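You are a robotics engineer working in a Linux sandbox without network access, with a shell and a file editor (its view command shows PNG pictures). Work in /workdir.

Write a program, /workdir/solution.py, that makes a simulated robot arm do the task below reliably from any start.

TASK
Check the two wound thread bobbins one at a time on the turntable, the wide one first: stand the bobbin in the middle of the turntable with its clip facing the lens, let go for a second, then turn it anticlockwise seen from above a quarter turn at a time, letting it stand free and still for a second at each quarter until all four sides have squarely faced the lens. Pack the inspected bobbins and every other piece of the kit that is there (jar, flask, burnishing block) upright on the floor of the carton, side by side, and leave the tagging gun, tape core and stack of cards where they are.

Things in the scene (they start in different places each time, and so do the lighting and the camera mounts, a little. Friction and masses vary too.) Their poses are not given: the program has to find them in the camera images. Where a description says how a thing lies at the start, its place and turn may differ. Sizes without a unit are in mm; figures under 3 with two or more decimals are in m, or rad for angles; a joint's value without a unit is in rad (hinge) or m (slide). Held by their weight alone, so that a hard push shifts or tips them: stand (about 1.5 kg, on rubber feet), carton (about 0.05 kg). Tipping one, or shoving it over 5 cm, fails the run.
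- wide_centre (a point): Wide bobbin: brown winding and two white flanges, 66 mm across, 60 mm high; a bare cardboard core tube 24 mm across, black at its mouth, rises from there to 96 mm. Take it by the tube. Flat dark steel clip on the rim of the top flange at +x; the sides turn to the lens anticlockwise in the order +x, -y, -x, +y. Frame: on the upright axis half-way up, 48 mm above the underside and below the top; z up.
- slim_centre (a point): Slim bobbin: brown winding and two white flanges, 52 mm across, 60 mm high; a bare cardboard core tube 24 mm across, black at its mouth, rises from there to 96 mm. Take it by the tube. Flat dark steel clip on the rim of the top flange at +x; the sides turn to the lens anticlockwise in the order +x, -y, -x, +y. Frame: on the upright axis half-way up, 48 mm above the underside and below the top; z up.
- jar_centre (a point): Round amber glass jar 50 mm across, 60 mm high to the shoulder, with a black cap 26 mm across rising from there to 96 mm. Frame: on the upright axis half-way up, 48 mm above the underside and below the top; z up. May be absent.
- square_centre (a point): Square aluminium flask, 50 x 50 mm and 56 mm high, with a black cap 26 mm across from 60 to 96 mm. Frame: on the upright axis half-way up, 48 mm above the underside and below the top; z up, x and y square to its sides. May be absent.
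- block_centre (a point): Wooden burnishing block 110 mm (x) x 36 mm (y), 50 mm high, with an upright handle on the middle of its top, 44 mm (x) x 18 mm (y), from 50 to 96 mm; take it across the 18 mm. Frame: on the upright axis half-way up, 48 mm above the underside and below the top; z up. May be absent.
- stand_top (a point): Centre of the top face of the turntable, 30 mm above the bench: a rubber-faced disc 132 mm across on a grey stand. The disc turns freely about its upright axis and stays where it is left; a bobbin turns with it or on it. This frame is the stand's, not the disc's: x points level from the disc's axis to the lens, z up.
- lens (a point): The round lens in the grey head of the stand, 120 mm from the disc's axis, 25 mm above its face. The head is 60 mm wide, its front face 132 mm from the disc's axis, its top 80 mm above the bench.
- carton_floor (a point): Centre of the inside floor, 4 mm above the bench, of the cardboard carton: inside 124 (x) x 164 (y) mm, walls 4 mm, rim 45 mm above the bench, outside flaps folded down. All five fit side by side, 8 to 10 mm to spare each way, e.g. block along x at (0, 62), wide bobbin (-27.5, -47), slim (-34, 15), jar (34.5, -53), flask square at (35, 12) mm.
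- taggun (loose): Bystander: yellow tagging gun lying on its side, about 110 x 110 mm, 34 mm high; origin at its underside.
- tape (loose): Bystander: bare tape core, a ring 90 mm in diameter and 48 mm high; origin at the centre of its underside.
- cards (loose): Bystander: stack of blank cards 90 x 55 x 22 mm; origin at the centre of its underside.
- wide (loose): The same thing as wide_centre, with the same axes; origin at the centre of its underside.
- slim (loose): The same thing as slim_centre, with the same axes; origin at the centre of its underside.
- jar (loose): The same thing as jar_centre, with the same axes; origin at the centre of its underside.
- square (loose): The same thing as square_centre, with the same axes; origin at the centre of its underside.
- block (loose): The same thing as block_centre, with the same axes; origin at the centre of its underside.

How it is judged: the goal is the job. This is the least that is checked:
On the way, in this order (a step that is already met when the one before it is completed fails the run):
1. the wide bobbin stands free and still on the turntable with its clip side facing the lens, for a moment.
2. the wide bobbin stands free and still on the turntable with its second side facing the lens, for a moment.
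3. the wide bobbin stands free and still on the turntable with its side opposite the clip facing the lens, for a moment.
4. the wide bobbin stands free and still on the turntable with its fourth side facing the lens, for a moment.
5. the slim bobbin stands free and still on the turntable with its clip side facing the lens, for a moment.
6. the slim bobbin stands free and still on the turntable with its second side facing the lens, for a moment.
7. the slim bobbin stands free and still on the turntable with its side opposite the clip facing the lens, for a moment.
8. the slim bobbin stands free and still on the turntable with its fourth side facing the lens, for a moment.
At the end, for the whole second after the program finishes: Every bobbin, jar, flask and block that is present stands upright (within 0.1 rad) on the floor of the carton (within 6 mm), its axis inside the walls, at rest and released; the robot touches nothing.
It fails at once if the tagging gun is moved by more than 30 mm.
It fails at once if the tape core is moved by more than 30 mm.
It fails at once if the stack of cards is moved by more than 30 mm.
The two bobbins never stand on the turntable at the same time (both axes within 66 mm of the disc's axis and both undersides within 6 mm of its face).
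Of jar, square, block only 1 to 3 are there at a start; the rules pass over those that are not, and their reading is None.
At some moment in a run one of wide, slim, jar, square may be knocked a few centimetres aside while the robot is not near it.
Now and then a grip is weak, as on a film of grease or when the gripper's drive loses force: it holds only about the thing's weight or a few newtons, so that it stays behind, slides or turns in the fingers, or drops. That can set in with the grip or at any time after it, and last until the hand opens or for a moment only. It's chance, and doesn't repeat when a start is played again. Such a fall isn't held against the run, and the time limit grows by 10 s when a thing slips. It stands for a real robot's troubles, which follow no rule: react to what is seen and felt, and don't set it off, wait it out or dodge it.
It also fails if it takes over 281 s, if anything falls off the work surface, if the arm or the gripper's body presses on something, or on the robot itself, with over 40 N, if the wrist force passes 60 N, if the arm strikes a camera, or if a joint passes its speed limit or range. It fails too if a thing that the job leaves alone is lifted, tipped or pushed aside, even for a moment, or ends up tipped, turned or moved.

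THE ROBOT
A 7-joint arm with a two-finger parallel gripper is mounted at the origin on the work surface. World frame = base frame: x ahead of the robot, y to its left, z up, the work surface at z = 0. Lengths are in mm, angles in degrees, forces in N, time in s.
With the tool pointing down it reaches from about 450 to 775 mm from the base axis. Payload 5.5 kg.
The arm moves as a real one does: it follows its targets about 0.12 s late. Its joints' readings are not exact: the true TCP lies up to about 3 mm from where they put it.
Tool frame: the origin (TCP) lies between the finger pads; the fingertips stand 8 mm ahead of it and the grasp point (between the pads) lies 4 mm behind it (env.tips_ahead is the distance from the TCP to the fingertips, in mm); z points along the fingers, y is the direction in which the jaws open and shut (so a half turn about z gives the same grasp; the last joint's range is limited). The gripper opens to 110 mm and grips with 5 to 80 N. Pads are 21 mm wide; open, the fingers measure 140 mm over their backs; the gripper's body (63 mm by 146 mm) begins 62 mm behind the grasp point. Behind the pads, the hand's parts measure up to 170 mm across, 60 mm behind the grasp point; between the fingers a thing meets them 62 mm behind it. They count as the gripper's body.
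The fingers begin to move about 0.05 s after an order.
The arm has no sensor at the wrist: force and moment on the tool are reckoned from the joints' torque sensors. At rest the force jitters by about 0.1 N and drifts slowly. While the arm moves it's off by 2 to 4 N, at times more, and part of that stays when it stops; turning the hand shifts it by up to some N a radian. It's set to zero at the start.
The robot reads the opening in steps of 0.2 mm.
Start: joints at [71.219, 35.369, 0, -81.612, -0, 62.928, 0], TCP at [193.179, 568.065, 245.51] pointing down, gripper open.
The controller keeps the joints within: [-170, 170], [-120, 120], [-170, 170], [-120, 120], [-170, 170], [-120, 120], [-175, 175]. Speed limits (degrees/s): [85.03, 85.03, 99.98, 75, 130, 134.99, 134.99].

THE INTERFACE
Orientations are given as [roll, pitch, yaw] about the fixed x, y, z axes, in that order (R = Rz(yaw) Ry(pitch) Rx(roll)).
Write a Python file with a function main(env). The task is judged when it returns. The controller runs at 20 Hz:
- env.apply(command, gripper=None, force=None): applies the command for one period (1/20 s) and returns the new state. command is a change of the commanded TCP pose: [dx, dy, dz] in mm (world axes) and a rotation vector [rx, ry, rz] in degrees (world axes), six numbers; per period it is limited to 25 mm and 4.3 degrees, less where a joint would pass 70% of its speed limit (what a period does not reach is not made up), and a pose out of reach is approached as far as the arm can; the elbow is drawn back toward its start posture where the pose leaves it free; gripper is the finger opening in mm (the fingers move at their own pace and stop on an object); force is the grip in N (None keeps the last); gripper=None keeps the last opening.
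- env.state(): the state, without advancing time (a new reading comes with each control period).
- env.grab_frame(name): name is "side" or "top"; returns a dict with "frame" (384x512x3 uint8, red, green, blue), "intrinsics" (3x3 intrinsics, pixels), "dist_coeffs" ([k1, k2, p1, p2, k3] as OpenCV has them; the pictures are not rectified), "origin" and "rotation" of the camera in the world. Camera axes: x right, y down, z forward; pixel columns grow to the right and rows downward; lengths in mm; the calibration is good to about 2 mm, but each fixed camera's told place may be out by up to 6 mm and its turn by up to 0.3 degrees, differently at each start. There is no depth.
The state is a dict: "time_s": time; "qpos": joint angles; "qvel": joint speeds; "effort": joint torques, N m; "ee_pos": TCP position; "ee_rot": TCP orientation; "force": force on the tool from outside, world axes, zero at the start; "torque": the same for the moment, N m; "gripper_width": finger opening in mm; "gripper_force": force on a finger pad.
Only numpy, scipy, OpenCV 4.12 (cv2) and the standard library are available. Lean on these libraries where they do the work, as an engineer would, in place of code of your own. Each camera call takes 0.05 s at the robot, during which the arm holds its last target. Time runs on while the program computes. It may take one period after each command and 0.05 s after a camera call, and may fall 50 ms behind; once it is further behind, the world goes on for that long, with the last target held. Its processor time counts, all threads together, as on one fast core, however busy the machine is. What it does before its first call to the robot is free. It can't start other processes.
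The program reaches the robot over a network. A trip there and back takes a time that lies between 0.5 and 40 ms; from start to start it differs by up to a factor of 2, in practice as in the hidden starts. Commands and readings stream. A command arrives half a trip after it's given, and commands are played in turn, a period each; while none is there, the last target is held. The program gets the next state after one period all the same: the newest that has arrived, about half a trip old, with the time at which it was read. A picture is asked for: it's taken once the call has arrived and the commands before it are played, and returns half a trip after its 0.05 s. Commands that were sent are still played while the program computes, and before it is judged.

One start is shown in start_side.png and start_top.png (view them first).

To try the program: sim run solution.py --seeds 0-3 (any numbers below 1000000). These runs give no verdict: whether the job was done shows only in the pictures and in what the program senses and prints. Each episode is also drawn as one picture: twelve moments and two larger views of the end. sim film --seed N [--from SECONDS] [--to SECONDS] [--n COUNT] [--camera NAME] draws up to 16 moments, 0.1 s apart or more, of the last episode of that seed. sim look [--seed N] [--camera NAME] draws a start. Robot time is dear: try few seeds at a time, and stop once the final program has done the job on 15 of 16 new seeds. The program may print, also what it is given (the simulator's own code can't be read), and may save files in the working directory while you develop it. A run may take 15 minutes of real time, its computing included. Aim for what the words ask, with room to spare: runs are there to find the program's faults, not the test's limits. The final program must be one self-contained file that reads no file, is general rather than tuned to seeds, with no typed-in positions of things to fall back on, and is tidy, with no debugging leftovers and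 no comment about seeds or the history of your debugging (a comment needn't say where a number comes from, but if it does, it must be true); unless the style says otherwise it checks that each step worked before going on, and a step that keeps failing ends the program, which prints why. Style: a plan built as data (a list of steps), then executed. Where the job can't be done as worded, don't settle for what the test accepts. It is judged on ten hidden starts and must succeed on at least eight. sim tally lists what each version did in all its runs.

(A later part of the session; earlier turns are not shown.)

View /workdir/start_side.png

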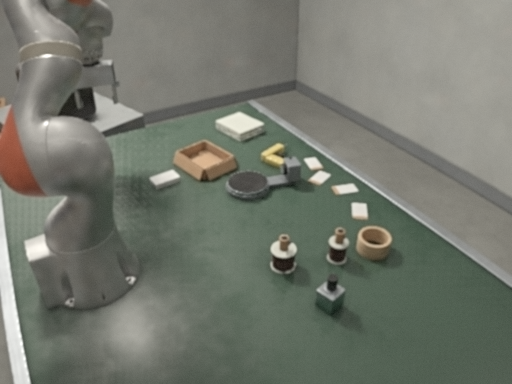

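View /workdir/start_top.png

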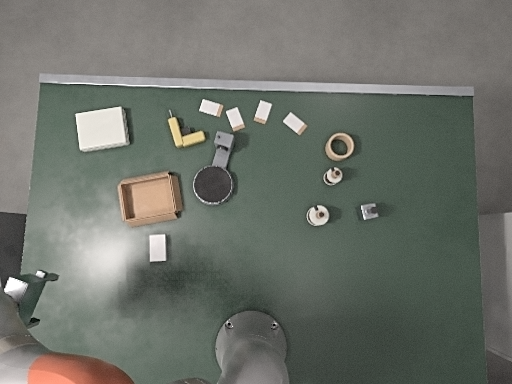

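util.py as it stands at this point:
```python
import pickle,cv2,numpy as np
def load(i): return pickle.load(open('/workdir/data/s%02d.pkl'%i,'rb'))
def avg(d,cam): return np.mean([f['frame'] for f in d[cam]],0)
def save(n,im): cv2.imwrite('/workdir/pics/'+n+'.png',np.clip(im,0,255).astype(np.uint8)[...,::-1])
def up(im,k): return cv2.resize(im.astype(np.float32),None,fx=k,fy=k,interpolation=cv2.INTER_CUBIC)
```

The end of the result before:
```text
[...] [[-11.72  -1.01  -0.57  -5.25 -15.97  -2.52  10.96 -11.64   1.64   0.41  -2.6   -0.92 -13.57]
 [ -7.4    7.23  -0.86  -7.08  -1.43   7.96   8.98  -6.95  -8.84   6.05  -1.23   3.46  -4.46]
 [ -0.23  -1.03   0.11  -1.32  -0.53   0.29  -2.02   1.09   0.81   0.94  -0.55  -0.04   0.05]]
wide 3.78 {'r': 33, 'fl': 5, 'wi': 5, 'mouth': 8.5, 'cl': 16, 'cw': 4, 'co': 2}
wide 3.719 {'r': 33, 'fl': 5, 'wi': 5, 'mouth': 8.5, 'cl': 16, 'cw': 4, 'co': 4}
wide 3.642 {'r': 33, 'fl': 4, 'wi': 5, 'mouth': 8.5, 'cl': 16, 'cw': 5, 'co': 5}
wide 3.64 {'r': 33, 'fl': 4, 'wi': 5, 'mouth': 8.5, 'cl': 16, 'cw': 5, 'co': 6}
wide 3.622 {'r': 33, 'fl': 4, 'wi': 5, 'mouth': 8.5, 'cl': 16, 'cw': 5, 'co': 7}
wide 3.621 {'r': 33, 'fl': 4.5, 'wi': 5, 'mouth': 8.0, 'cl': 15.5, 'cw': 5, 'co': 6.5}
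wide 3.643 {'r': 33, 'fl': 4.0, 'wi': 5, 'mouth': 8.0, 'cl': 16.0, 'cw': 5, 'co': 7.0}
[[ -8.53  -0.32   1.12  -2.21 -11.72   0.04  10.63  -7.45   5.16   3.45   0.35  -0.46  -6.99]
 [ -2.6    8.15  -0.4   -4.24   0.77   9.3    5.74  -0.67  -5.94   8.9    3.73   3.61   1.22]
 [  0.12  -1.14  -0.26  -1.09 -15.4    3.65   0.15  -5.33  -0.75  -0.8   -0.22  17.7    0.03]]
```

```bash
cd /workdir; cat > solution.py <<'E'
"""Show both bobbins to the lens on the turntable, then pack the whole kit in the carton.

Things are found by drawing simple solid models into the camera pictures and fitting them.
The top camera gives the positions; its offset from the arm is learnt from where it sees the
things that the jaws have centred. The job is a list of steps (make_plan), each of which is
repeated until a fresh look shows that it has worked (execute).

Units are mm, degrees, N and s. A thing's pose is (x, y, z of its underside, yaw); the hand's
pose is (x, y, z, heading, tilt about the jaws' axis), with the jaws moving across the heading.
"""
from collections import namedtuple
from itertools import combinations

import cv2
import numpy as np
from scipy.optimize import least_squares, minimize
from scipy.spatial.transform import Rotation

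cv2.setNumThreads(1)

PERIOD = 0.05
BENCH = ((250, 850), (-600, 550))  # the part of the bench that is searched
DISC_TOP, DISC_RADIUS = 30, 66
CARTON_FLOOR, CARTON_HALF = 4, np.array([62, 82])
KIT_HEIGHT, SHOULDER = 96, 60
GRIP_HEIGHT = 76  # of the TCP above a thing's underside: the fingertips clear its shoulder
GRIP_FORCE = 20
TRAVEL_HEIGHT = 160  # of the TCP with the hand empty
SAG = 30  # a thing can slide this far down in the fingers before it leaves them
ATTEMPTS = 5

# Footprint (a rectangle of these half sizes, grown by the radius), width and half length of the
# part that is gripped, and the turn after which the thing looks the same.
Piece = namedtuple("Piece", "half radius knob knob_reach symmetry")
KIT = {
    "wide": Piece((0, 0), 33, 24, 12, None),
    "slim": Piece((0, 0), 26, 24, 12, None),
    "block": Piece((55, 18), 0, 18, 24, 180),
    "square": Piece((25, 25), 0, 26, 13, 90),
    "jar": Piece((0, 0), 25, 26, 13, None),
}
BOBBINS = ("wide", "slim")
# The arrangement in the carton that the task suggests, from which the layout is optimised.
ARRANGEMENT = {"wide": (-27.5, -47), "slim": (-34, 15), "block": (0, 62), "square": (35, 12), "jar": (34.5, -53)}


class Mishap(Exception):
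    """An attempt went wrong; the step may be tried again."""


class Failure(Exception):
    """The job cannot go on."""


def wrap(angle, period=360):
    return (angle + period / 2) % period - period / 2


def direction(angle):
    return np.stack([np.cos(np.radians(angle)), np.sin(np.radians(angle))], axis=-1)


def bearing(point):
    point = np.asarray(point)
    return np.degrees(np.arctan2(point[..., 1], point[..., 0]))


def turned(vector, angle):
    c, s = direction(angle)
    return np.asarray(vector) @ np.array([[c, s], [-s, c]])


def distance(a, b):
    return np.linalg.norm(np.asarray(a)[..., :2] - np.asarray(b)[..., :2], axis=-1)


# ---------------------------------------------------------------------------- solid models

WHITE, BLACK, THREAD = (225, 222, 217), (62, 60, 60), (62, 48, 44)
CARD, WOOD, AMBER = (175, 138, 105), (170, 120, 92), (98, 68, 52)
STEEL, GREY, RUBBER, MIRRORED_BENCH = (175, 177, 178), (140, 144, 148), (68, 65, 66), (80, 96, 86)

Face = namedtuple("Face", "corners colour group")  # corners run anticlockwise seen from outside


def shade(colour, factor=0.7):
    return tuple(factor * c for c in colour)


def prism(outline, z0, z1, top, side, smooth):
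    n = len(outline)
    low, high = (np.c_[outline, np.full(n, z)] for z in (z0, z1))
    side = side or shade(top)
    walls = [Face(np.array([low[i - 1], low[i], high[i], high[i - 1]]), side, 0 if smooth else i) for i in range(n)]
    return walls + [Face(low[::-1], side, n), Face(high, top, n + 1)]


def cylinder(radius, z0, z1, top, side=None):
    sides = 32 if radius > 40 else 20 if radius > 15 else 12
    return prism(radius * direction(np.arange(sides) * 360 / sides), z0, z1, top, side, smooth=True)


def spot(radius, z, colour):
    return cylinder(radius, z, z, colour)[-1:]


def box(x0, x1, half_y, z0, z1, top, side=None):
    outline = np.array([[x0, -half_y], [x1, -half_y], [x1, half_y], [x0, half_y]])
    return prism(outline, z0, z1, top, side, smooth=False)


def bobbin(radius, with_clip):
    clip = [box(radius - 15, radius + 1, 4.5, 60, 61, BLACK, BLACK)] if with_clip else []
    return [cylinder(radius, 0, 4, WHITE), cylinder(radius - 4.5, 4, 56, THREAD, THREAD),
            cylinder(radius, 56, 60, WHITE), *clip,
            cylinder(12, 60, 96, CARD, shade(CARD, 0.85)), spot(8, 96, THREAD)]


def carton():
    def ring(grow, z):
        return np.c_[(CARTON_HALF + grow) * [[-1, -1], [1, -1], [1, 1], [-1, 1]], np.full(4, z)]

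    floor, inner, outer, foot = ring(0, CARTON_FLOOR), ring(0, 45), ring(4, 45), ring(4, 0)
    walls, outside, flaps, rim = [], [], [], []
    for i in range(4):
        along = np.sign(outer[i] - outer[i - 1])
        a, b = outer[i - 1] + 4 * along, outer[i] - 4 * along
        hang = np.array([19.5 * along[1], -19.5 * along[0], -32])
        walls.append(Face(np.array([floor[i], floor[i - 1], inner[i - 1], inner[i]]), shade(CARD), i))
        outside.append(Face(np.array([foot[i - 1], foot[i], outer[i], outer[i - 1]]), shade(CARD, 0.4), 0))
        flaps.append(Face(np.array([a + hang, b + hang, b, a]), shade(CARD, 0.85), i))
        rim.append(Face(np.array([outer[i - 1], outer[i], inner[i], inner[i - 1]]), CARD, i))
    return [[Face(floor, CARD, 0)], walls, outside, flaps, rim]


def turntable():
    return [cylinder(70, 3, 15, GREY), cylinder(67, 22, DISC_TOP, STEEL, GREY), spot(64.5, DISC_TOP, RUBBER)]


def stand():
    lens = [f._replace(corners=f.corners[:, [2, 0, 1]] + (0, 0, 55)) for f in cylinder(19, 120, 132, BLACK, BLACK)]
    return [box(40, 150, 24, 3, 18, GREY), *turntable(), box(132, 176, 30, 12, 80, GREY), lens]


class Shape:
    """A list of parts in drawing order, packed for quick projection; label 0 is the background."""

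    def __init__(self, parts, symmetry=None):
        faces = [face._replace(group=(k, face.group)) for k, part in enumerate(parts) for face in part]
        colours = {face.group: face.colour for face in faces}
        self.colours = np.array([(0, 0, 0), *colours.values()], np.float32)
        self.labels = [list(colours).index(face.group) + 1 for face in faces]
        self.points = np.vstack([face.corners for face in faces]).astype(float)
        self.starts = np.cumsum([0] + [len(face.corners) for face in faces])
        self.normals = np.array([np.cross(c[1] - c[0], c[2] - c[1]) for c, _, _ in faces])
        self.yaws = np.arange(0, symmetry, 15) if symmetry else [0]
        self.free = [0, 1, 3] if symmetry else [0, 1]

    def placed(self, pose):
        """Corner points and face normals in the world."""
        turn = Rotation.from_euler("z", pose[3], degrees=True).as_matrix()
        return self.points @ turn.T + pose[:3], self.normals @ turn.T


CAP = cylinder(12, 60, 96, BLACK)
SHAPES = {
    "disc": Shape(turntable()),
    "stand": Shape(stand(), 360),
    "carton": Shape(carton(), 180),
    "tape": Shape([cylinder(45, 0, 48, (215, 180, 140)), spot(36, 48, (100, 90, 70))]),
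    "wide": Shape(bobbin(33, False)),
    "slim": Shape(bobbin(26, False)),
    "block": Shape([box(-55, 55, 18, 0, 50, WOOD), box(-22, 22, 9, 50, 96, WOOD)], 180),
    "square": Shape([box(-25, 25, 25, 0, 56, STEEL, MIRRORED_BENCH), CAP], 90),
    "jar": Shape([cylinder(24.5, 0, 56, AMBER, AMBER), CAP]),
}
WITH_CLIP = {name: Shape(bobbin(KIT[name].radius, True), 360) for name in BOBBINS}


# ---------------------------------------------------------------------------- fitting models to pictures

BLUR = {"top": (0.164, -0.096), "side": (0.27, 0.046)}  # the cameras' spread one and two pixels away
CHANNELS = np.array([[0.33, 0.34, 0.33], [1.5, -1.5, 0], [0.5, 0.5, -1]], np.float32).T  # brightness and two hues


class View:
    """An averaged picture from one camera, and the means to draw shapes as that camera sees them."""

    FINE = 4  # shapes are drawn this many times finer than the pixels

    def __init__(self, camera, shots):
        self.image = np.mean([shot["frame"] for shot in shots], axis=0, dtype=np.float32)
        self.intrinsics = np.array(shots[0]["intrinsics"], float)
        self.distortion = np.array(shots[0]["dist_coeffs"], float)
        self.axes = Rotation.from_euler("xyz", shots[0]["rotation"], degrees=True).as_matrix()
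        self.origin = np.array(shots[0]["origin"], float)
        near, far = BLUR[camera]
        self.blur = np.float32([far, near, 1 - 2 * (near + far), near, far])

    def project(self, points):
        local = (np.reshape(points, (-1, 3)) - self.origin) @ self.axes
        return cv2.projectPoints(local, np.zeros(3), np.zeros(3), self.intrinsics, self.distortion)[0][:, 0]

    def on_plane(self, pixel, z):
        flat = cv2.undistortPoints(np.reshape(pixel, (1, 1, 2)).astype(float), self.intrinsics, self.distortion)
        ray = self.axes @ np.r_[flat[0, 0], 1]
        return self.origin + ray * (z - self.origin[2]) / ray[2]

    def window(self, shape, pose, margin):
        """Pixel corners (low, high) of a box around the shape, or None if it is out of the picture."""
        pixels = self.project(shape.placed(pose)[0])
        low = np.maximum(np.floor(pixels.min(0)) - margin, 0).astype(int)
        high = np.minimum(np.ceil(pixels.max(0)) + margin + 1, self.image.shape[1::-1]).astype(int)
        return (low, high) if (high - low).min() > 2 * margin + 4 else None

    def draw(self, shape, pose, window):
        """Fine image of the labels of the shape's faces."""
        low, high = window
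        points, normals = shape.placed(pose)
        corners = np.round(((self.project(points) - low + 0.5) * self.FINE - 0.5) * 16).astype(np.int32)
        facing = np.einsum("ij,ij->i", normals, self.origin - points[shape.starts[:-1]]) > 0
        labels = np.zeros((high - low)[::-1] * self.FINE, np.uint8)
        for i in np.flatnonzero(facing):
            cv2.fillConvexPoly(labels, corners[shape.starts[i]:shape.starts[i + 1]], shape.labels[i], shift=4)
        return labels

    def soften(self, fine):
        coarse = cv2.resize(fine, None, fx=1 / self.FINE, fy=1 / self.FINE, interpolation=cv2.INTER_AREA)
        return cv2.sepFilter2D(coarse, -1, self.blur, self.blur)

    def paint(self, shape, pose, window, colours, background):
        table = np.c_[colours, np.arange(len(colours)) > 0].astype(np.float32)
        drawn = self.soften(table.take(self.draw(shape, pose, window), axis=0))
        return drawn[..., :3] + background * (1 - drawn[..., 3:])

    def search(self, shape, z, area, tile=130):
        """The best template match in each tile of an area, as poses, best first."""
        found = []
        xs, ys = (np.linspace(lo, hi, 2 * int(np.ceil((hi - lo) / tile)) + 1)[1::2] for lo, hi in area)
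        for centre in ([x, y, z] for x in xs for y in ys):
            pixel = self.project(centre)[0]
            edges = self.project(centre + np.array([[1, 1, 0], [1, -1, 0]]) * tile / 2)
            reach = int(np.abs(edges - pixel).max()) + 2
            matches = []
            for yaw in shape.yaws:
                pose = np.r_[centre, yaw]
                window = self.window(shape, pose, 3)
                if window is None:
                    continue
                corner, (x1, y1) = np.maximum(window[0] - reach, 0), window[1] + reach
                region = self.image[corner[1]:y1, corner[0]:x1]
                template = self.paint(shape, pose, window, shape.colours, np.median(region[::3, ::3], axis=(0, 1)))
                scores = cv2.matchTemplate(region @ CHANNELS, template @ CHANNELS, cv2.TM_CCOEFF_NORMED)
                _, score, _, at = cv2.minMaxLoc(scores)
                matches.append((score, np.r_[self.on_plane(pixel + at + corner - window[0], z), yaw]))
            found += sorted(matches, key=lambda match: -match[0])[:1]
        return [pose for _, pose in sorted(found, key=lambda match: -match[0])]


class Match:
    """A shape held against a picture near one pose; its faces take their colours from the picture.

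    The pixels of the `hidden_by` (shape, pose) pairs are left out of the comparison.
    """

    def __init__(self, view, shape, pose, hidden_by=()):
        self.view, self.shape, self.pose = view, shape, np.array(pose, float)
        self.window = view.window(shape, pose, 5)
        if self.window is None:
            raise Mishap("a thing is outside the picture")
        (x0, y0), (x1, y1) = self.window
        self.patch = view.image[y0:y1, x0:x1]
        labels = view.draw(shape, pose, self.window)
        used = np.flatnonzero(np.bincount(labels.ravel())[1:]) + 1
        shares = np.dstack([view.soften(np.float32(labels == label)) for label in used])
        cover = shares.sum(2)
        self.compared = cv2.dilate(np.uint8(cover > 0.1), np.ones((3, 3))) > 0
        self.background = self.fill_in(~self.compared)
        for other in hidden_by:
            self.compared &= view.soften(np.float32(view.draw(*other, self.window) > 0)) < 0.05
        if not self.compared.any():
            raise Mishap("a thing is hidden")
        shares = shares[self.compared]
        seen = (self.patch - self.background * (1 - cover[..., None]))[self.compared]
        usual = shares @ shape.colours[used]
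        gain = (usual * seen).sum() / (usual * usual).sum()
        self.usual_colours = gain * shape.colours
        self.colours = self.usual_colours.copy()
        self.colours[used] += np.linalg.solve(shares.T @ shares + 0.3 * np.eye(len(used)),
                                              shares.T @ (seen - gain * usual))

    def fill_in(self, known):
        """The patch with its unknown pixels filled in from the known ones."""
        stack = np.dstack([self.patch * known[..., None], np.float32(known)])
        near, far = cv2.GaussianBlur(stack, (0, 0), 1.2), cv2.GaussianBlur(stack, (0, 0), 6)
        spread = near + 1e-3 * far + 1e-6 * stack.mean((0, 1))
        return spread[..., :3] / spread[..., 3:]

    def drawn(self, pose, colours):
        return self.view.paint(self.shape, pose, self.window, colours, self.background)[self.compared]

    def residual(self, pose):
        return ((self.drawn(pose, self.colours) - self.patch[self.compared]) @ CHANNELS).ravel()

    def likeness(self):
        """Correlation between the picture and the shape in its usual colours: 1 is perfect."""
        level = self.background[self.compared].mean(0)
        a = (self.drawn(self.pose, self.usual_colours) - level) @ CHANNELS
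        b = (self.patch[self.compared] - level) @ CHANNELS
        return float((a * b).sum() / np.sqrt((a * a).sum() * (b * b).sum()))


def fit(view, shape, pose, hidden_by=(), rounds=6):
    """The Match at the best pose near the given one."""
    match = Match(view, shape, pose, hidden_by)
    steps = np.diag([1, 1, 1, 60 / np.abs(shape.points[:, :2]).max()])[shape.free]
    for _ in range(rounds):
        error = match.residual(match.pose)
        slopes = np.array([match.residual(match.pose + s) - match.residual(match.pose - s) for s in steps]).T / 2
        move = least_squares(lambda m: error + slopes @ m, np.zeros(len(steps)), lambda m: slopes,
                             loss="soft_l1", f_scale=15, max_nfev=5).x
        match = Match(view, shape, match.pose + np.clip(1.3 * move, -4, 4) @ steps, hidden_by)
        if np.abs(move).max() < 0.08:
            break
    return match


def clip_angle(name, matches):
    """Direction of a bobbin's clip and its uncertainty, from the bobbin's Match in each camera."""
    shape = WITH_CLIP[name]
    clipped = []
    for plain in matches:
        match = Match(plain.view, shape, plain.pose)
        clip = [k for k in range(len(shape.colours)) if tuple(shape.colours[k]) == BLACK]
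        match.colours = np.insert(plain.colours, clip[0], plain.usual_colours[1:].sum() / plain.shape.colours.sum() * shape.colours[clip], axis=0)
        clipped.append(match)

    def costs(angles):
        errors = [np.array([(m.residual(np.r_[m.pose[:3], a])[::3] ** 2).sum() for a in angles]) for m in clipped]
        return sum(e / v for e, v in zip(errors, spreads))

    spreads = [(m.residual(m.pose)[::3] ** 2).mean() for m in matches]
    coarse = np.arange(0, 360, 8)
    fine = coarse[costs(coarse).argmin()] + np.arange(-14, 15, 2)
    cost = costs(fine)
    weights = np.exp((cost.min() - cost) / 4)
    angle = np.average(fine, weights=weights)
    return angle, max(1.0, np.sqrt(np.average((fine - angle) ** 2, weights=weights)))
E
cat > lay.py <<'E'
from solution import *
def gaps(name, p, others):
    k=KIT[name]; p=np.asarray(p)
    out=list(CARTON_HALF-k.half-k.radius-p)+list(CARTON_HALF-k.half-k.radius+p)
    for n,q in others.items():
        o=KIT[n]; d=np.abs(p-q)-k.half-o.half
        out.append(np.linalg.norm(np.maximum(d,0))+min(d.max(),0)-k.radius-o.radius)
    return np.array(out)
np.set_printoptions(precision=1,suppress=True,linewidth=200)
for names in (['wide','slim','block','square','jar'],['wide','slim','square','jar','block'],['wide','slim','block','jar','square'],['wide','slim','block','square'],['wide','slim','block','jar'],['wide','slim','square','jar'],['wide','slim','block']):
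  for w in (1,3):
    def con(v):
        P=v[1:].reshape(-1,2)
        return np.concatenate([gaps(n,P[i],dict(zip(names[:i],P)))-v[0]*(w if i==len(names)-1 else 1) for i,n in enumerate(names)])
    r=minimize(lambda v:-v[0],np.r_[0,np.ravel([ARRANGEMENT[n] for n in names])],constraints={'type':'ineq','fun':con},method='SLSQP')
    P=r.x[1:].reshape(-1,2); drop=[]
    for i,n in enumerate(names):
        drop.append(max(gaps(n,P[i]+(a,b),dict(zip(names[:i],P))).min() for a in range(-10,11) for b in range(-10,11)))
    print(names,w,r.x,np.array(drop))
E
python3 lay.py
cat > t5.py <<'E'
from util import *; from solution import *; import time
res=pickle.load(open('res.pkl','rb'))
rows=[]
for i in range(24):
    d=load(i); V=[View(c,d[c]) for c in('top','side')]; line=''
    for n in BOBBINS:
        if (i,n)==(6,'wide'): continue
        t=time.time()
        ms=[fit(v,SHAPES[n],np.r_[res[i][n][0][k][:3],0]) for v,k in zip(V,(1,3))]
        a=[clip_angle(n,m) for m in (ms,ms[:1],ms[1:])]
        line+=' | '+' '.join('%5.1f±%.1f'%x for x in a)+' %.2fs'%(time.time()-t)
        for m in ms:
            c=m.view.project(m.pose[:3]+[0,0,60])[0]; im=cv2.resize(cv2.getRectSubPix(m.view.image,(32,32),tuple(c)),(160,160),interpolation=cv2.INTER_CUBIC)
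            q=[(m.view.project(m.pose[:3]+np.r_[direction(a[0][0])*(KIT[n].radius+r),60])[0]-c)*5+79.5 for r in(3,14)]
            cv2.line(im,*[tuple(x.round().astype(int)) for x in q],(255,0,0),1); rows.append(im)
    print(i,line)
rows+=[rows[0]*0]*(96-len(rows))
save('z',np.vstack([np.hstack(rows[12*r:12*r+12]) for r in range(8)]))
E
OMP_NUM_THREADS=1 OPENBLAS_NUM_THREADS=1 python3 t5.py
```

View /workdir/pics/z.png

```text
['wide', 'slim', 'block', 'square', 'jar'] 1 [  2.6 -25.7 -46.4 -33.4  14.8   0.   61.4  34.3  12.   34.4 -54.4] [12.6 12.2  2.6  8.7  2.6]
['wide', 'slim', 'block', 'square', 'jar'] 3 [  1.3 -27.7 -42.4 -34.7  17.4   0.   62.7  35.   12.   33.2 -53.2] [11.3 10.9  1.3  8.7  3.8]
['wide', 'slim', 'square', 'jar', 'block'] 1 [  2.6 -25.7 -46.4 -33.4  14.8  34.3  12.   34.4 -54.4   0.   61.4] [12.6 12.2  9.7  2.6  2.6]
['wide', 'slim', 'square', 'jar', 'block'] 3 [  1.4 -23.2 -47.6 -34.6  11.7  35.   12.   35.6 -55.6   0.   59.8] [11.4 10.3 10.   1.4  4.2]
['wide', 'slim', 'block', 'jar', 'square'] 1 [  2.6 -25.7 -46.4 -33.4  14.8   0.   61.4  34.4 -54.4  34.3  12. ] [12.6 12.2  2.6  2.6  8.7]
['wide', 'slim', 'block', 'jar', 'square'] 3 [  2.6 -25.7 -46.4 -33.4  14.8   0.   61.4  34.4 -54.4  28.2  10.4] [12.6 12.2  2.6  2.6  8.8]
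['wide', 'slim', 'block', 'square'] 1 [  3.8  -7.  -45.2 -32.2  12.4   0.   60.2  33.2  13.4] [13.8 10.8  3.8  3.8]
['wide', 'slim', 'block', 'square'] 3 [  2.7 -22.8 -46.3 -33.3  14.6   0.   61.3  28.8  10.1] [12.7 11.8  2.7  8.2]
['wide', 'slim', 'block', 'jar'] 1 [  2.6 -25.7 -46.4 -33.4  14.8   0.   61.4  34.4 -54.4] [12.6 12.2  2.6  2.6]
['wide', 'slim', 'block', 'jar'] 3 [  1.3 -27.7 -42.4 -34.7  17.4   0.   62.7  33.2 -53.2] [11.3 10.9  1.3  3.8]
['wide', 'slim', 'square', 'jar'] 1 [  6.3 -22.7 -15.1 -29.7  49.7  30.7  36.9  30.7 -50.7] [16.3  6.3  7.4  6.3]
['wide', 'slim', 'square', 'jar'] 3 [  2.7 -26.3 -13.  -33.3  48.3  34.3  12.   29.  -49. ] [12.7  4.7  3.1  8. ]
['wide', 'slim', 'block'] 1 [  7.   22.  -41.7 -28.8   6.    0.   57. ] [17.  13.5  7. ]
['wide', 'slim', 'block'] 3 [  2.3   8.3 -46.7 -33.7   6.    0.   57. ] [12.3 11.3  7. ]
0  |  18.2±1.0  18.5±1.0  18.4±1.0 0.09s |  64.3±1.2  66.5±1.2  76.0±1.0 0.09s
1  |  53.6±1.4  54.2±1.0  35.4±4.8 0.10s |  88.0±1.0  90.2±1.4  84.6±2.2 0.09s
2  | 284.0±1.0 284.7±1.5 284.0±1.0 0.10s |  24.0±1.0  19.9±1.1  24.0±1.0 0.10s
3  |  83.8±1.0  84.0±1.0  55.6±1.0 0.11s | 246.0±1.0 247.6±1.9 245.3±1.3 0.10s
4  | 150.0±1.0 149.6±1.0 152.7±1.0 0.10s | 165.4±1.0 161.9±1.1 166.1±1.0 0.10s
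5  | 167.8±1.0 167.3±1.0 168.5±2.5 0.10s | 216.0±1.0 216.3±1.2 215.9±1.0 0.09s
6  | 138.0±1.0 138.7±1.3 145.5±1.8 0.10s
7  | 326.0±1.0 327.0±1.0  34.0±1.0 0.12s | 155.9±1.0 152.6±1.1  56.0±1.0 0.09s
8  | 125.0±1.0 125.8±1.0 124.7±1.4 0.10s | 201.0±1.4 200.6±1.5 200.5±1.9 0.09s
9  |  53.1±2.0  53.3±1.0  66.0±1.0 0.10s | 144.0±1.0 144.5±1.1 144.1±1.0 0.09s
10  | 337.2±1.0 337.1±1.0 336.8±1.4 0.10s | 280.0±1.0 284.5±1.5 279.9±1.0 0.10s
11  | 236.0±1.0 236.0±1.0 236.4±1.0 0.09s | 108.2±1.0 109.0±1.2 107.8±1.0 0.09s
12  | 232.3±1.0 233.0±1.1 232.4±1.1 0.08s |  79.2±2.1  73.9±1.2 100.4±3.1 0.09s
13  |  69.0±1.0  71.6±1.0  64.0±1.0 0.09s | 117.1±1.2 117.5±1.4 114.9±2.4 0.09s
14  |   3.8±1.0   1.6±1.7   3.7±1.0 0.10s |  30.0±1.0  29.6±1.0 164.0±1.0 0.09s
15  |  31.3±1.0  30.4±1.0  30.5±3.2 0.10s | 306.3±1.2 306.2±4.2 306.3±1.1 0.09s
16  | 316.0±1.0 316.2±1.0 316.3±1.0 0.10s |  25.7±2.0  25.0±1.6  47.7±6.6 0.09s
17  | 237.8±1.0 236.5±1.0 237.9±1.0 0.10s | 109.4±1.0 109.7±1.0 108.7±1.1 0.09s
18  | 252.0±1.0 251.8±1.0 252.5±1.3 0.09s | 225.5±1.0 223.8±1.3 226.7±1.3 0.09s
19  | 132.0±1.0 132.1±1.7 132.0±1.0 0.09s | 311.6±1.0 313.9±1.2 310.5±1.0 0.08s
20  | 224.0±1.0 224.1±1.0 224.0±1.0 0.10s |  73.6±1.3  72.5±1.5  28.6±6.0 0.08s
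21  |  30.0±1.0 350.0±1.0  31.8±1.0 0.10s | 220.1±1.0 222.9±2.3 220.1±1.0 0.10s
22  | 196.4±1.0 189.8±1.0 209.5±1.0 0.11s | 186.0±1.0 182.9±1.2 187.3±1.1 0.09s
23  | 260.0±1.0 260.7±1.0 260.0±1.0 0.10s | 246.0±1.0 245.9±1.1 245.9±1.0 0.10s
```

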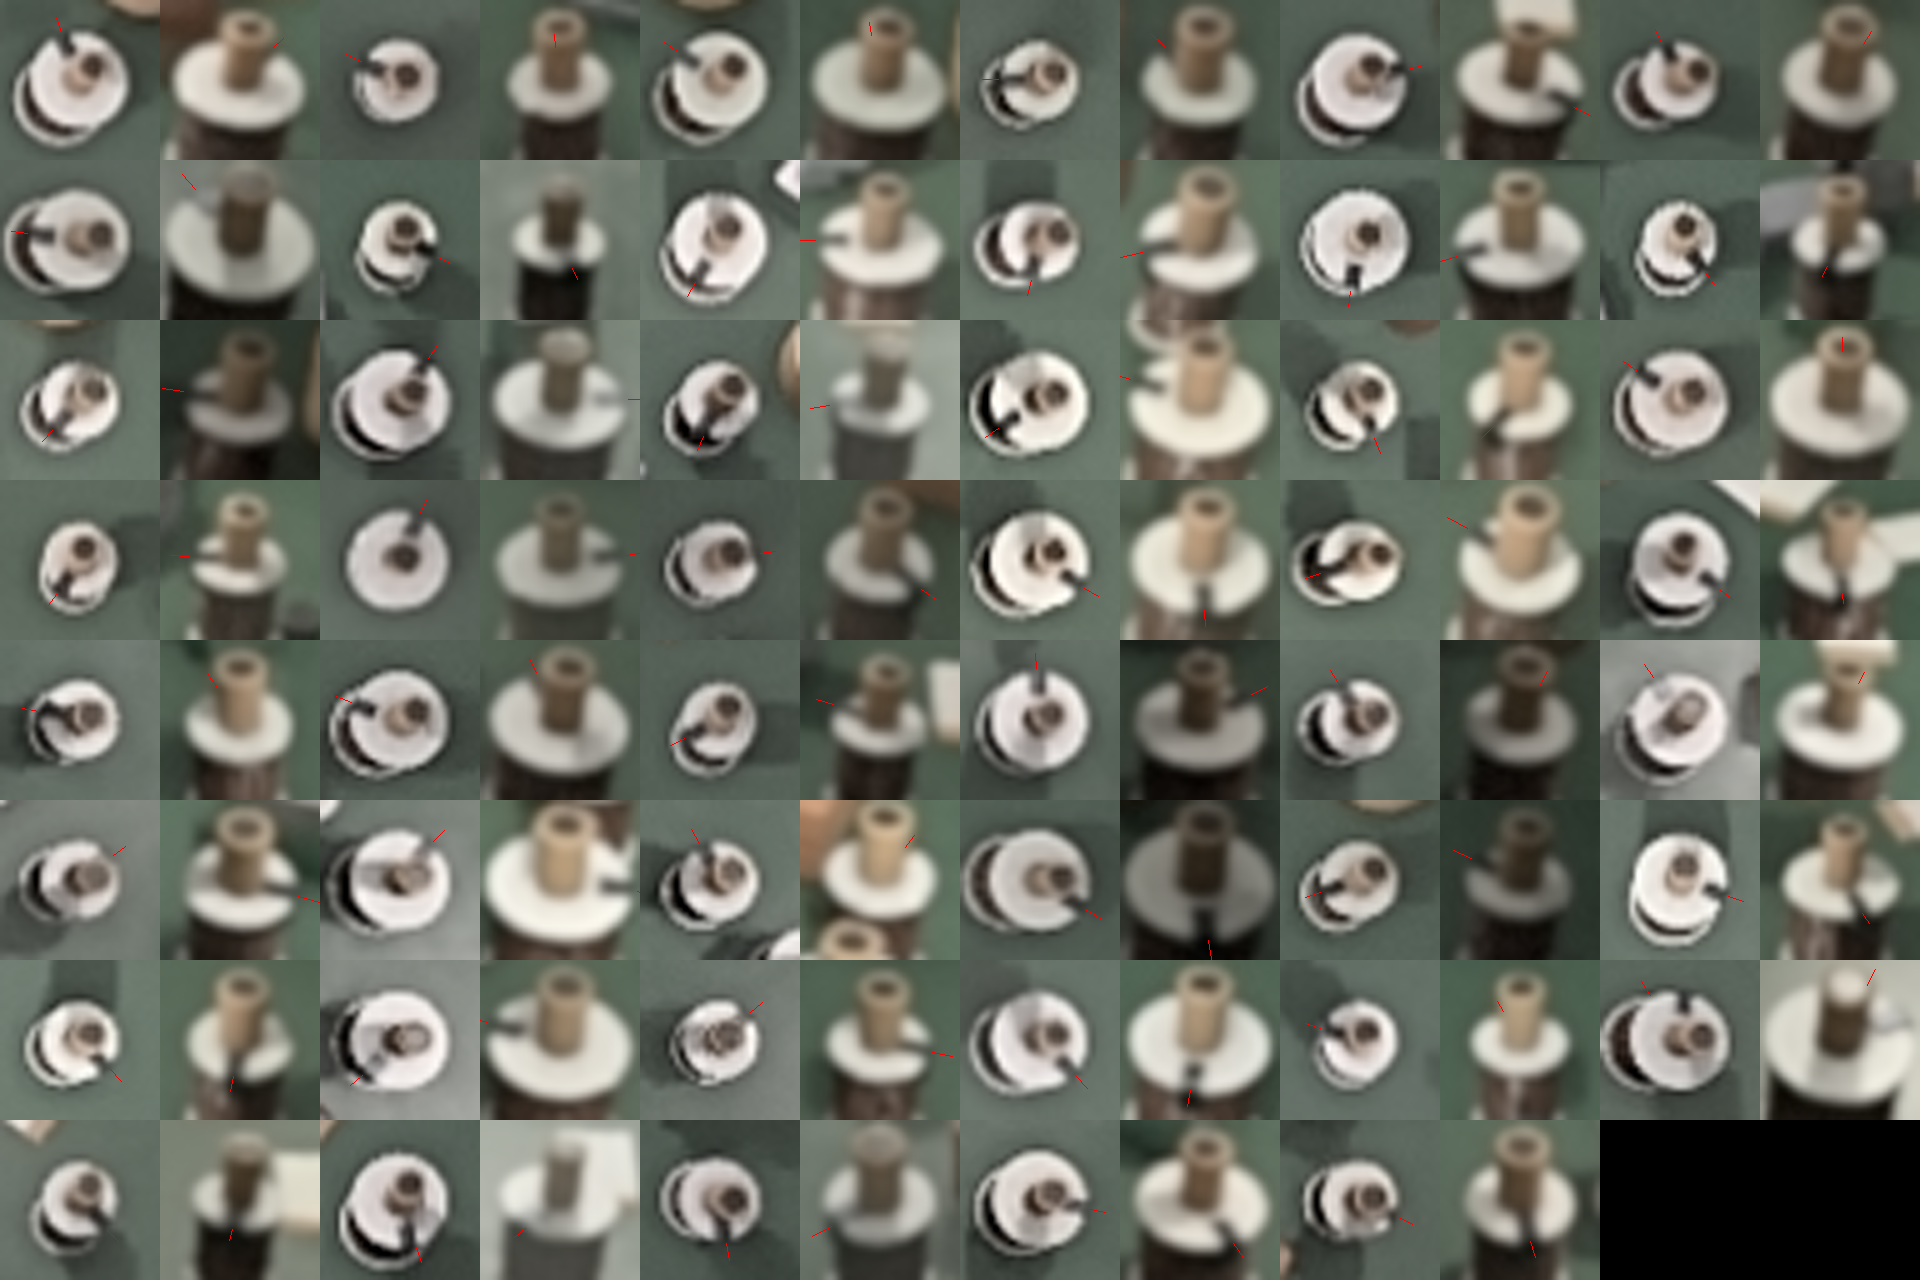

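```bash
cd /workdir; cat > lay2.py <<'E'
import numpy as np, itertools, sys
from scipy.optimize import minimize
np.set_printoptions(precision=1,suppress=True,linewidth=200)
H=np.array([62,82.])
def run(rot):
  K={'wide':((0,0),33),'slim':((0,0),26),'block':((18,55) if rot else (55,18),0),'square':((25,25),0),'jar':((0,0),25)}
  def gaps(name,p,others):
    h,r=K[name]; p=np.atleast_2d(p)
    out=[H-h-r-p,H-h-r+p]
    for n,q in others.items():
        d=np.abs(p-q)-h-K[n][0]
        out.append((np.linalg.norm(np.maximum(d,0),axis=1)+np.minimum(d.max(1),0)-r-K[n][1])[:,None])
    return np.hstack(out)
  G=np.mgrid[-24:25:2,-24:25:2].reshape(2,-1).T; G=G[np.hypot(*G.T)<=24]
  rng=np.random.default_rng(0)
  for ext in (['block','square','jar'],['block','square'],['block','jar'],['square','jar']):
    names=['wide','slim']+ext; sols={}
    def con(v):
        P=v[1:].reshape(-1,2)
        return np.concatenate([gaps(n,P[i],dict(zip(names[:i],P)))[0]-v[0] for i,n in enumerate(names)])
    for t in range(60):
        r=minimize(lambda v:-v[0],np.r_[0,(rng.uniform(-1,1,(len(names),2))*[35,55]).ravel()],constraints={'type':'ineq','fun':con},method='SLSQP')
        if r.x[0]>2 and con(r.x).min()>-.01:
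            P=dict(zip(names,r.x[1:].reshape(-1,2))); best=None
            for o in itertools.permutations(names):
                if o[0]!='wide': continue
                d=[gaps(n,P[n]+G,{m:P[m] for m in o[:i]}).min(1).max() for i,n in enumerate(o)]
                if best is None or min(d)>best[0]+.01: best=(min(d),o,np.array(d),r.x)
            sols[(round(r.x[0],1),round(best[0],0))]=best
    for k in sorted(sols,key=lambda k:-k[1])[:3]: print(rot,k,*sols[k][1:])
run(int(sys.argv[1]))
E
export OMP_NUM_THREADS=1 OPENBLAS_NUM_THREADS=1; python3 lay2.py 0 > a & python3 lay2.py 1 >b; wait; cat a b; rm a b
```

```text
0 (np.float64(2.6), np.float64(3.0)) ('wide', 'slim', 'block', 'square', 'jar') [27.5  2.6  2.6  8.4  2.6] [  2.6 -25.5   7.7 -33.4 -53.4  -4.3  61.4  20.6 -54.4  34.4  -1.7]
0 (np.float64(2.9), np.float64(3.0)) ('wide', 'slim', 'block', 'square', 'jar') [26.9 11.9  2.9  2.9  2.9] [  2.9 -26.1  -7.3  19.7  53.1  -4.1 -61.1 -34.1  54.1  34.1   1.2]
0 (np.float64(2.7), np.float64(3.0)) ('wide', 'slim', 'block', 'square', 'jar') [26.7 12.1  2.7  2.7  2.9] [  2.7 -26.3  -7.7  28.7  43.7   4.3 -61.3  34.3 -13.2 -32.1  52.7]
0 (np.float64(3.8), np.float64(4.0)) ('wide', 'slim', 'block', 'square') [25.8 17.4  3.8  3.8] [  3.8  -7.  -45.2 -32.2  12.4  -2.   60.2  33.2  13.4]
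0 (np.float64(2.7), np.float64(3.0)) ('wide', 'slim', 'block', 'square') [26.7  8.   2.7  2.7] [  2.7 -26.3  -7.7 -10.4  52.   -4.3 -61.3  34.3  -1. ]
0 (np.float64(3.0), np.float64(3.0)) ('wide', 'slim', 'block', 'square') [27.  11.8  3.   3. ] [  3.   26.    7.  -25.  -28.2  -1.8  61.   34.  -54. ]
0 (np.float64(4.9), np.float64(5.0)) ('wide', 'slim', 'block', 'jar') [26.9 16.9  4.9  4.9] [  4.9  -2.4 -44.1  31.1  10.3   2.1  59.1 -32.1  11.3]
0 (np.float64(5.0), np.float64(5.0)) ('wide', 'slim', 'block', 'jar') [27. 13.  5.  5.] [  5.  -24.   22.9  31.   -9.9   2.  -59.   32.   52. ]
0 (np.float64(3.5), np.float64(4.0)) ('wide', 'slim', 'block', 'jar') [27.5  9.5  3.5  3.5] [  3.5 -25.5  -5.9  -3.   52.5   3.3 -60.5  33.5  11.9]
0 (np.float64(6.0), np.float64(6.0)) ('wide', 'slim', 'square', 'jar') [22. 14. 12.  6.] [  6.  -23.   43.   30.    5.6 -31.  -20.9  24.5 -51. ]
0 (np.float64(6.3), np.float64(6.0)) ('wide', 'slim', 'square', 'jar') [28.3  6.3  7.2  6.3] [  6.3 -22.7  15.1 -29.7 -49.7  29.8 -49.7  30.7  50.7]
0 (np.float64(5.9), np.float64(6.0)) ('wide', 'slim', 'square', 'jar') [28.1  5.9  5.9  8.2] [  5.9  23.1 -12.8 -30.1 -50.1  31.1  51.1 -31.1  21.1]
1 (np.float64(2.0), np.float64(2.0)) ('wide', 'slim', 'block', 'square') [26.   8.5  2.   2. ] [  2.   27.    5.   -9.5  54.  -42.  -25.   31.8 -55. ]
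1 (np.float64(2.5), np.float64(3.0)) ('wide', 'slim', 'block', 'jar') [26.5  9.4  2.5  2.5] [  2.5  26.5  -1.7  -6.6 -53.5 -41.5  24.5   4.   54.5]
1 (np.float64(3.3), np.float64(3.0)) ('wide', 'slim', 'block', 'jar') [23.4 23.3  3.3  3.3] [  3.3  13.6  45.7  -2.6 -52.7 -40.7  23.7  33.7 -12.3]
1 (np.float64(3.4), np.float64(3.0)) ('wide', 'slim', 'block', 'jar') [23.4 17.4  3.4  3.4] [  3.4 -13.8  45.6 -32.6 -14.   40.6  23.6   4.8 -53.6]
1 (np.float64(6.0), np.float64(6.0)) ('wide', 'slim', 'square', 'jar') [22. 14. 12.  6.] [  6.  -23.   43.   30.    5.6 -31.  -20.9  24.5 -51. ]
1 (np.float64(6.3), np.float64(6.0)) ('wide', 'slim', 'square', 'jar') [28.3  6.3  7.2  6.3] [  6.3 -22.7  15.1 -29.7 -49.7  29.8 -49.7  30.7  50.7]
1 (np.float64(5.9), np.float64(6.0)) ('wide', 'slim', 'square', 'jar') [28.1  5.9  5.9  8.2] [  5.9  23.1 -12.8 -30.1 -50.1  31.1  51.1 -31.1  21.1]
```

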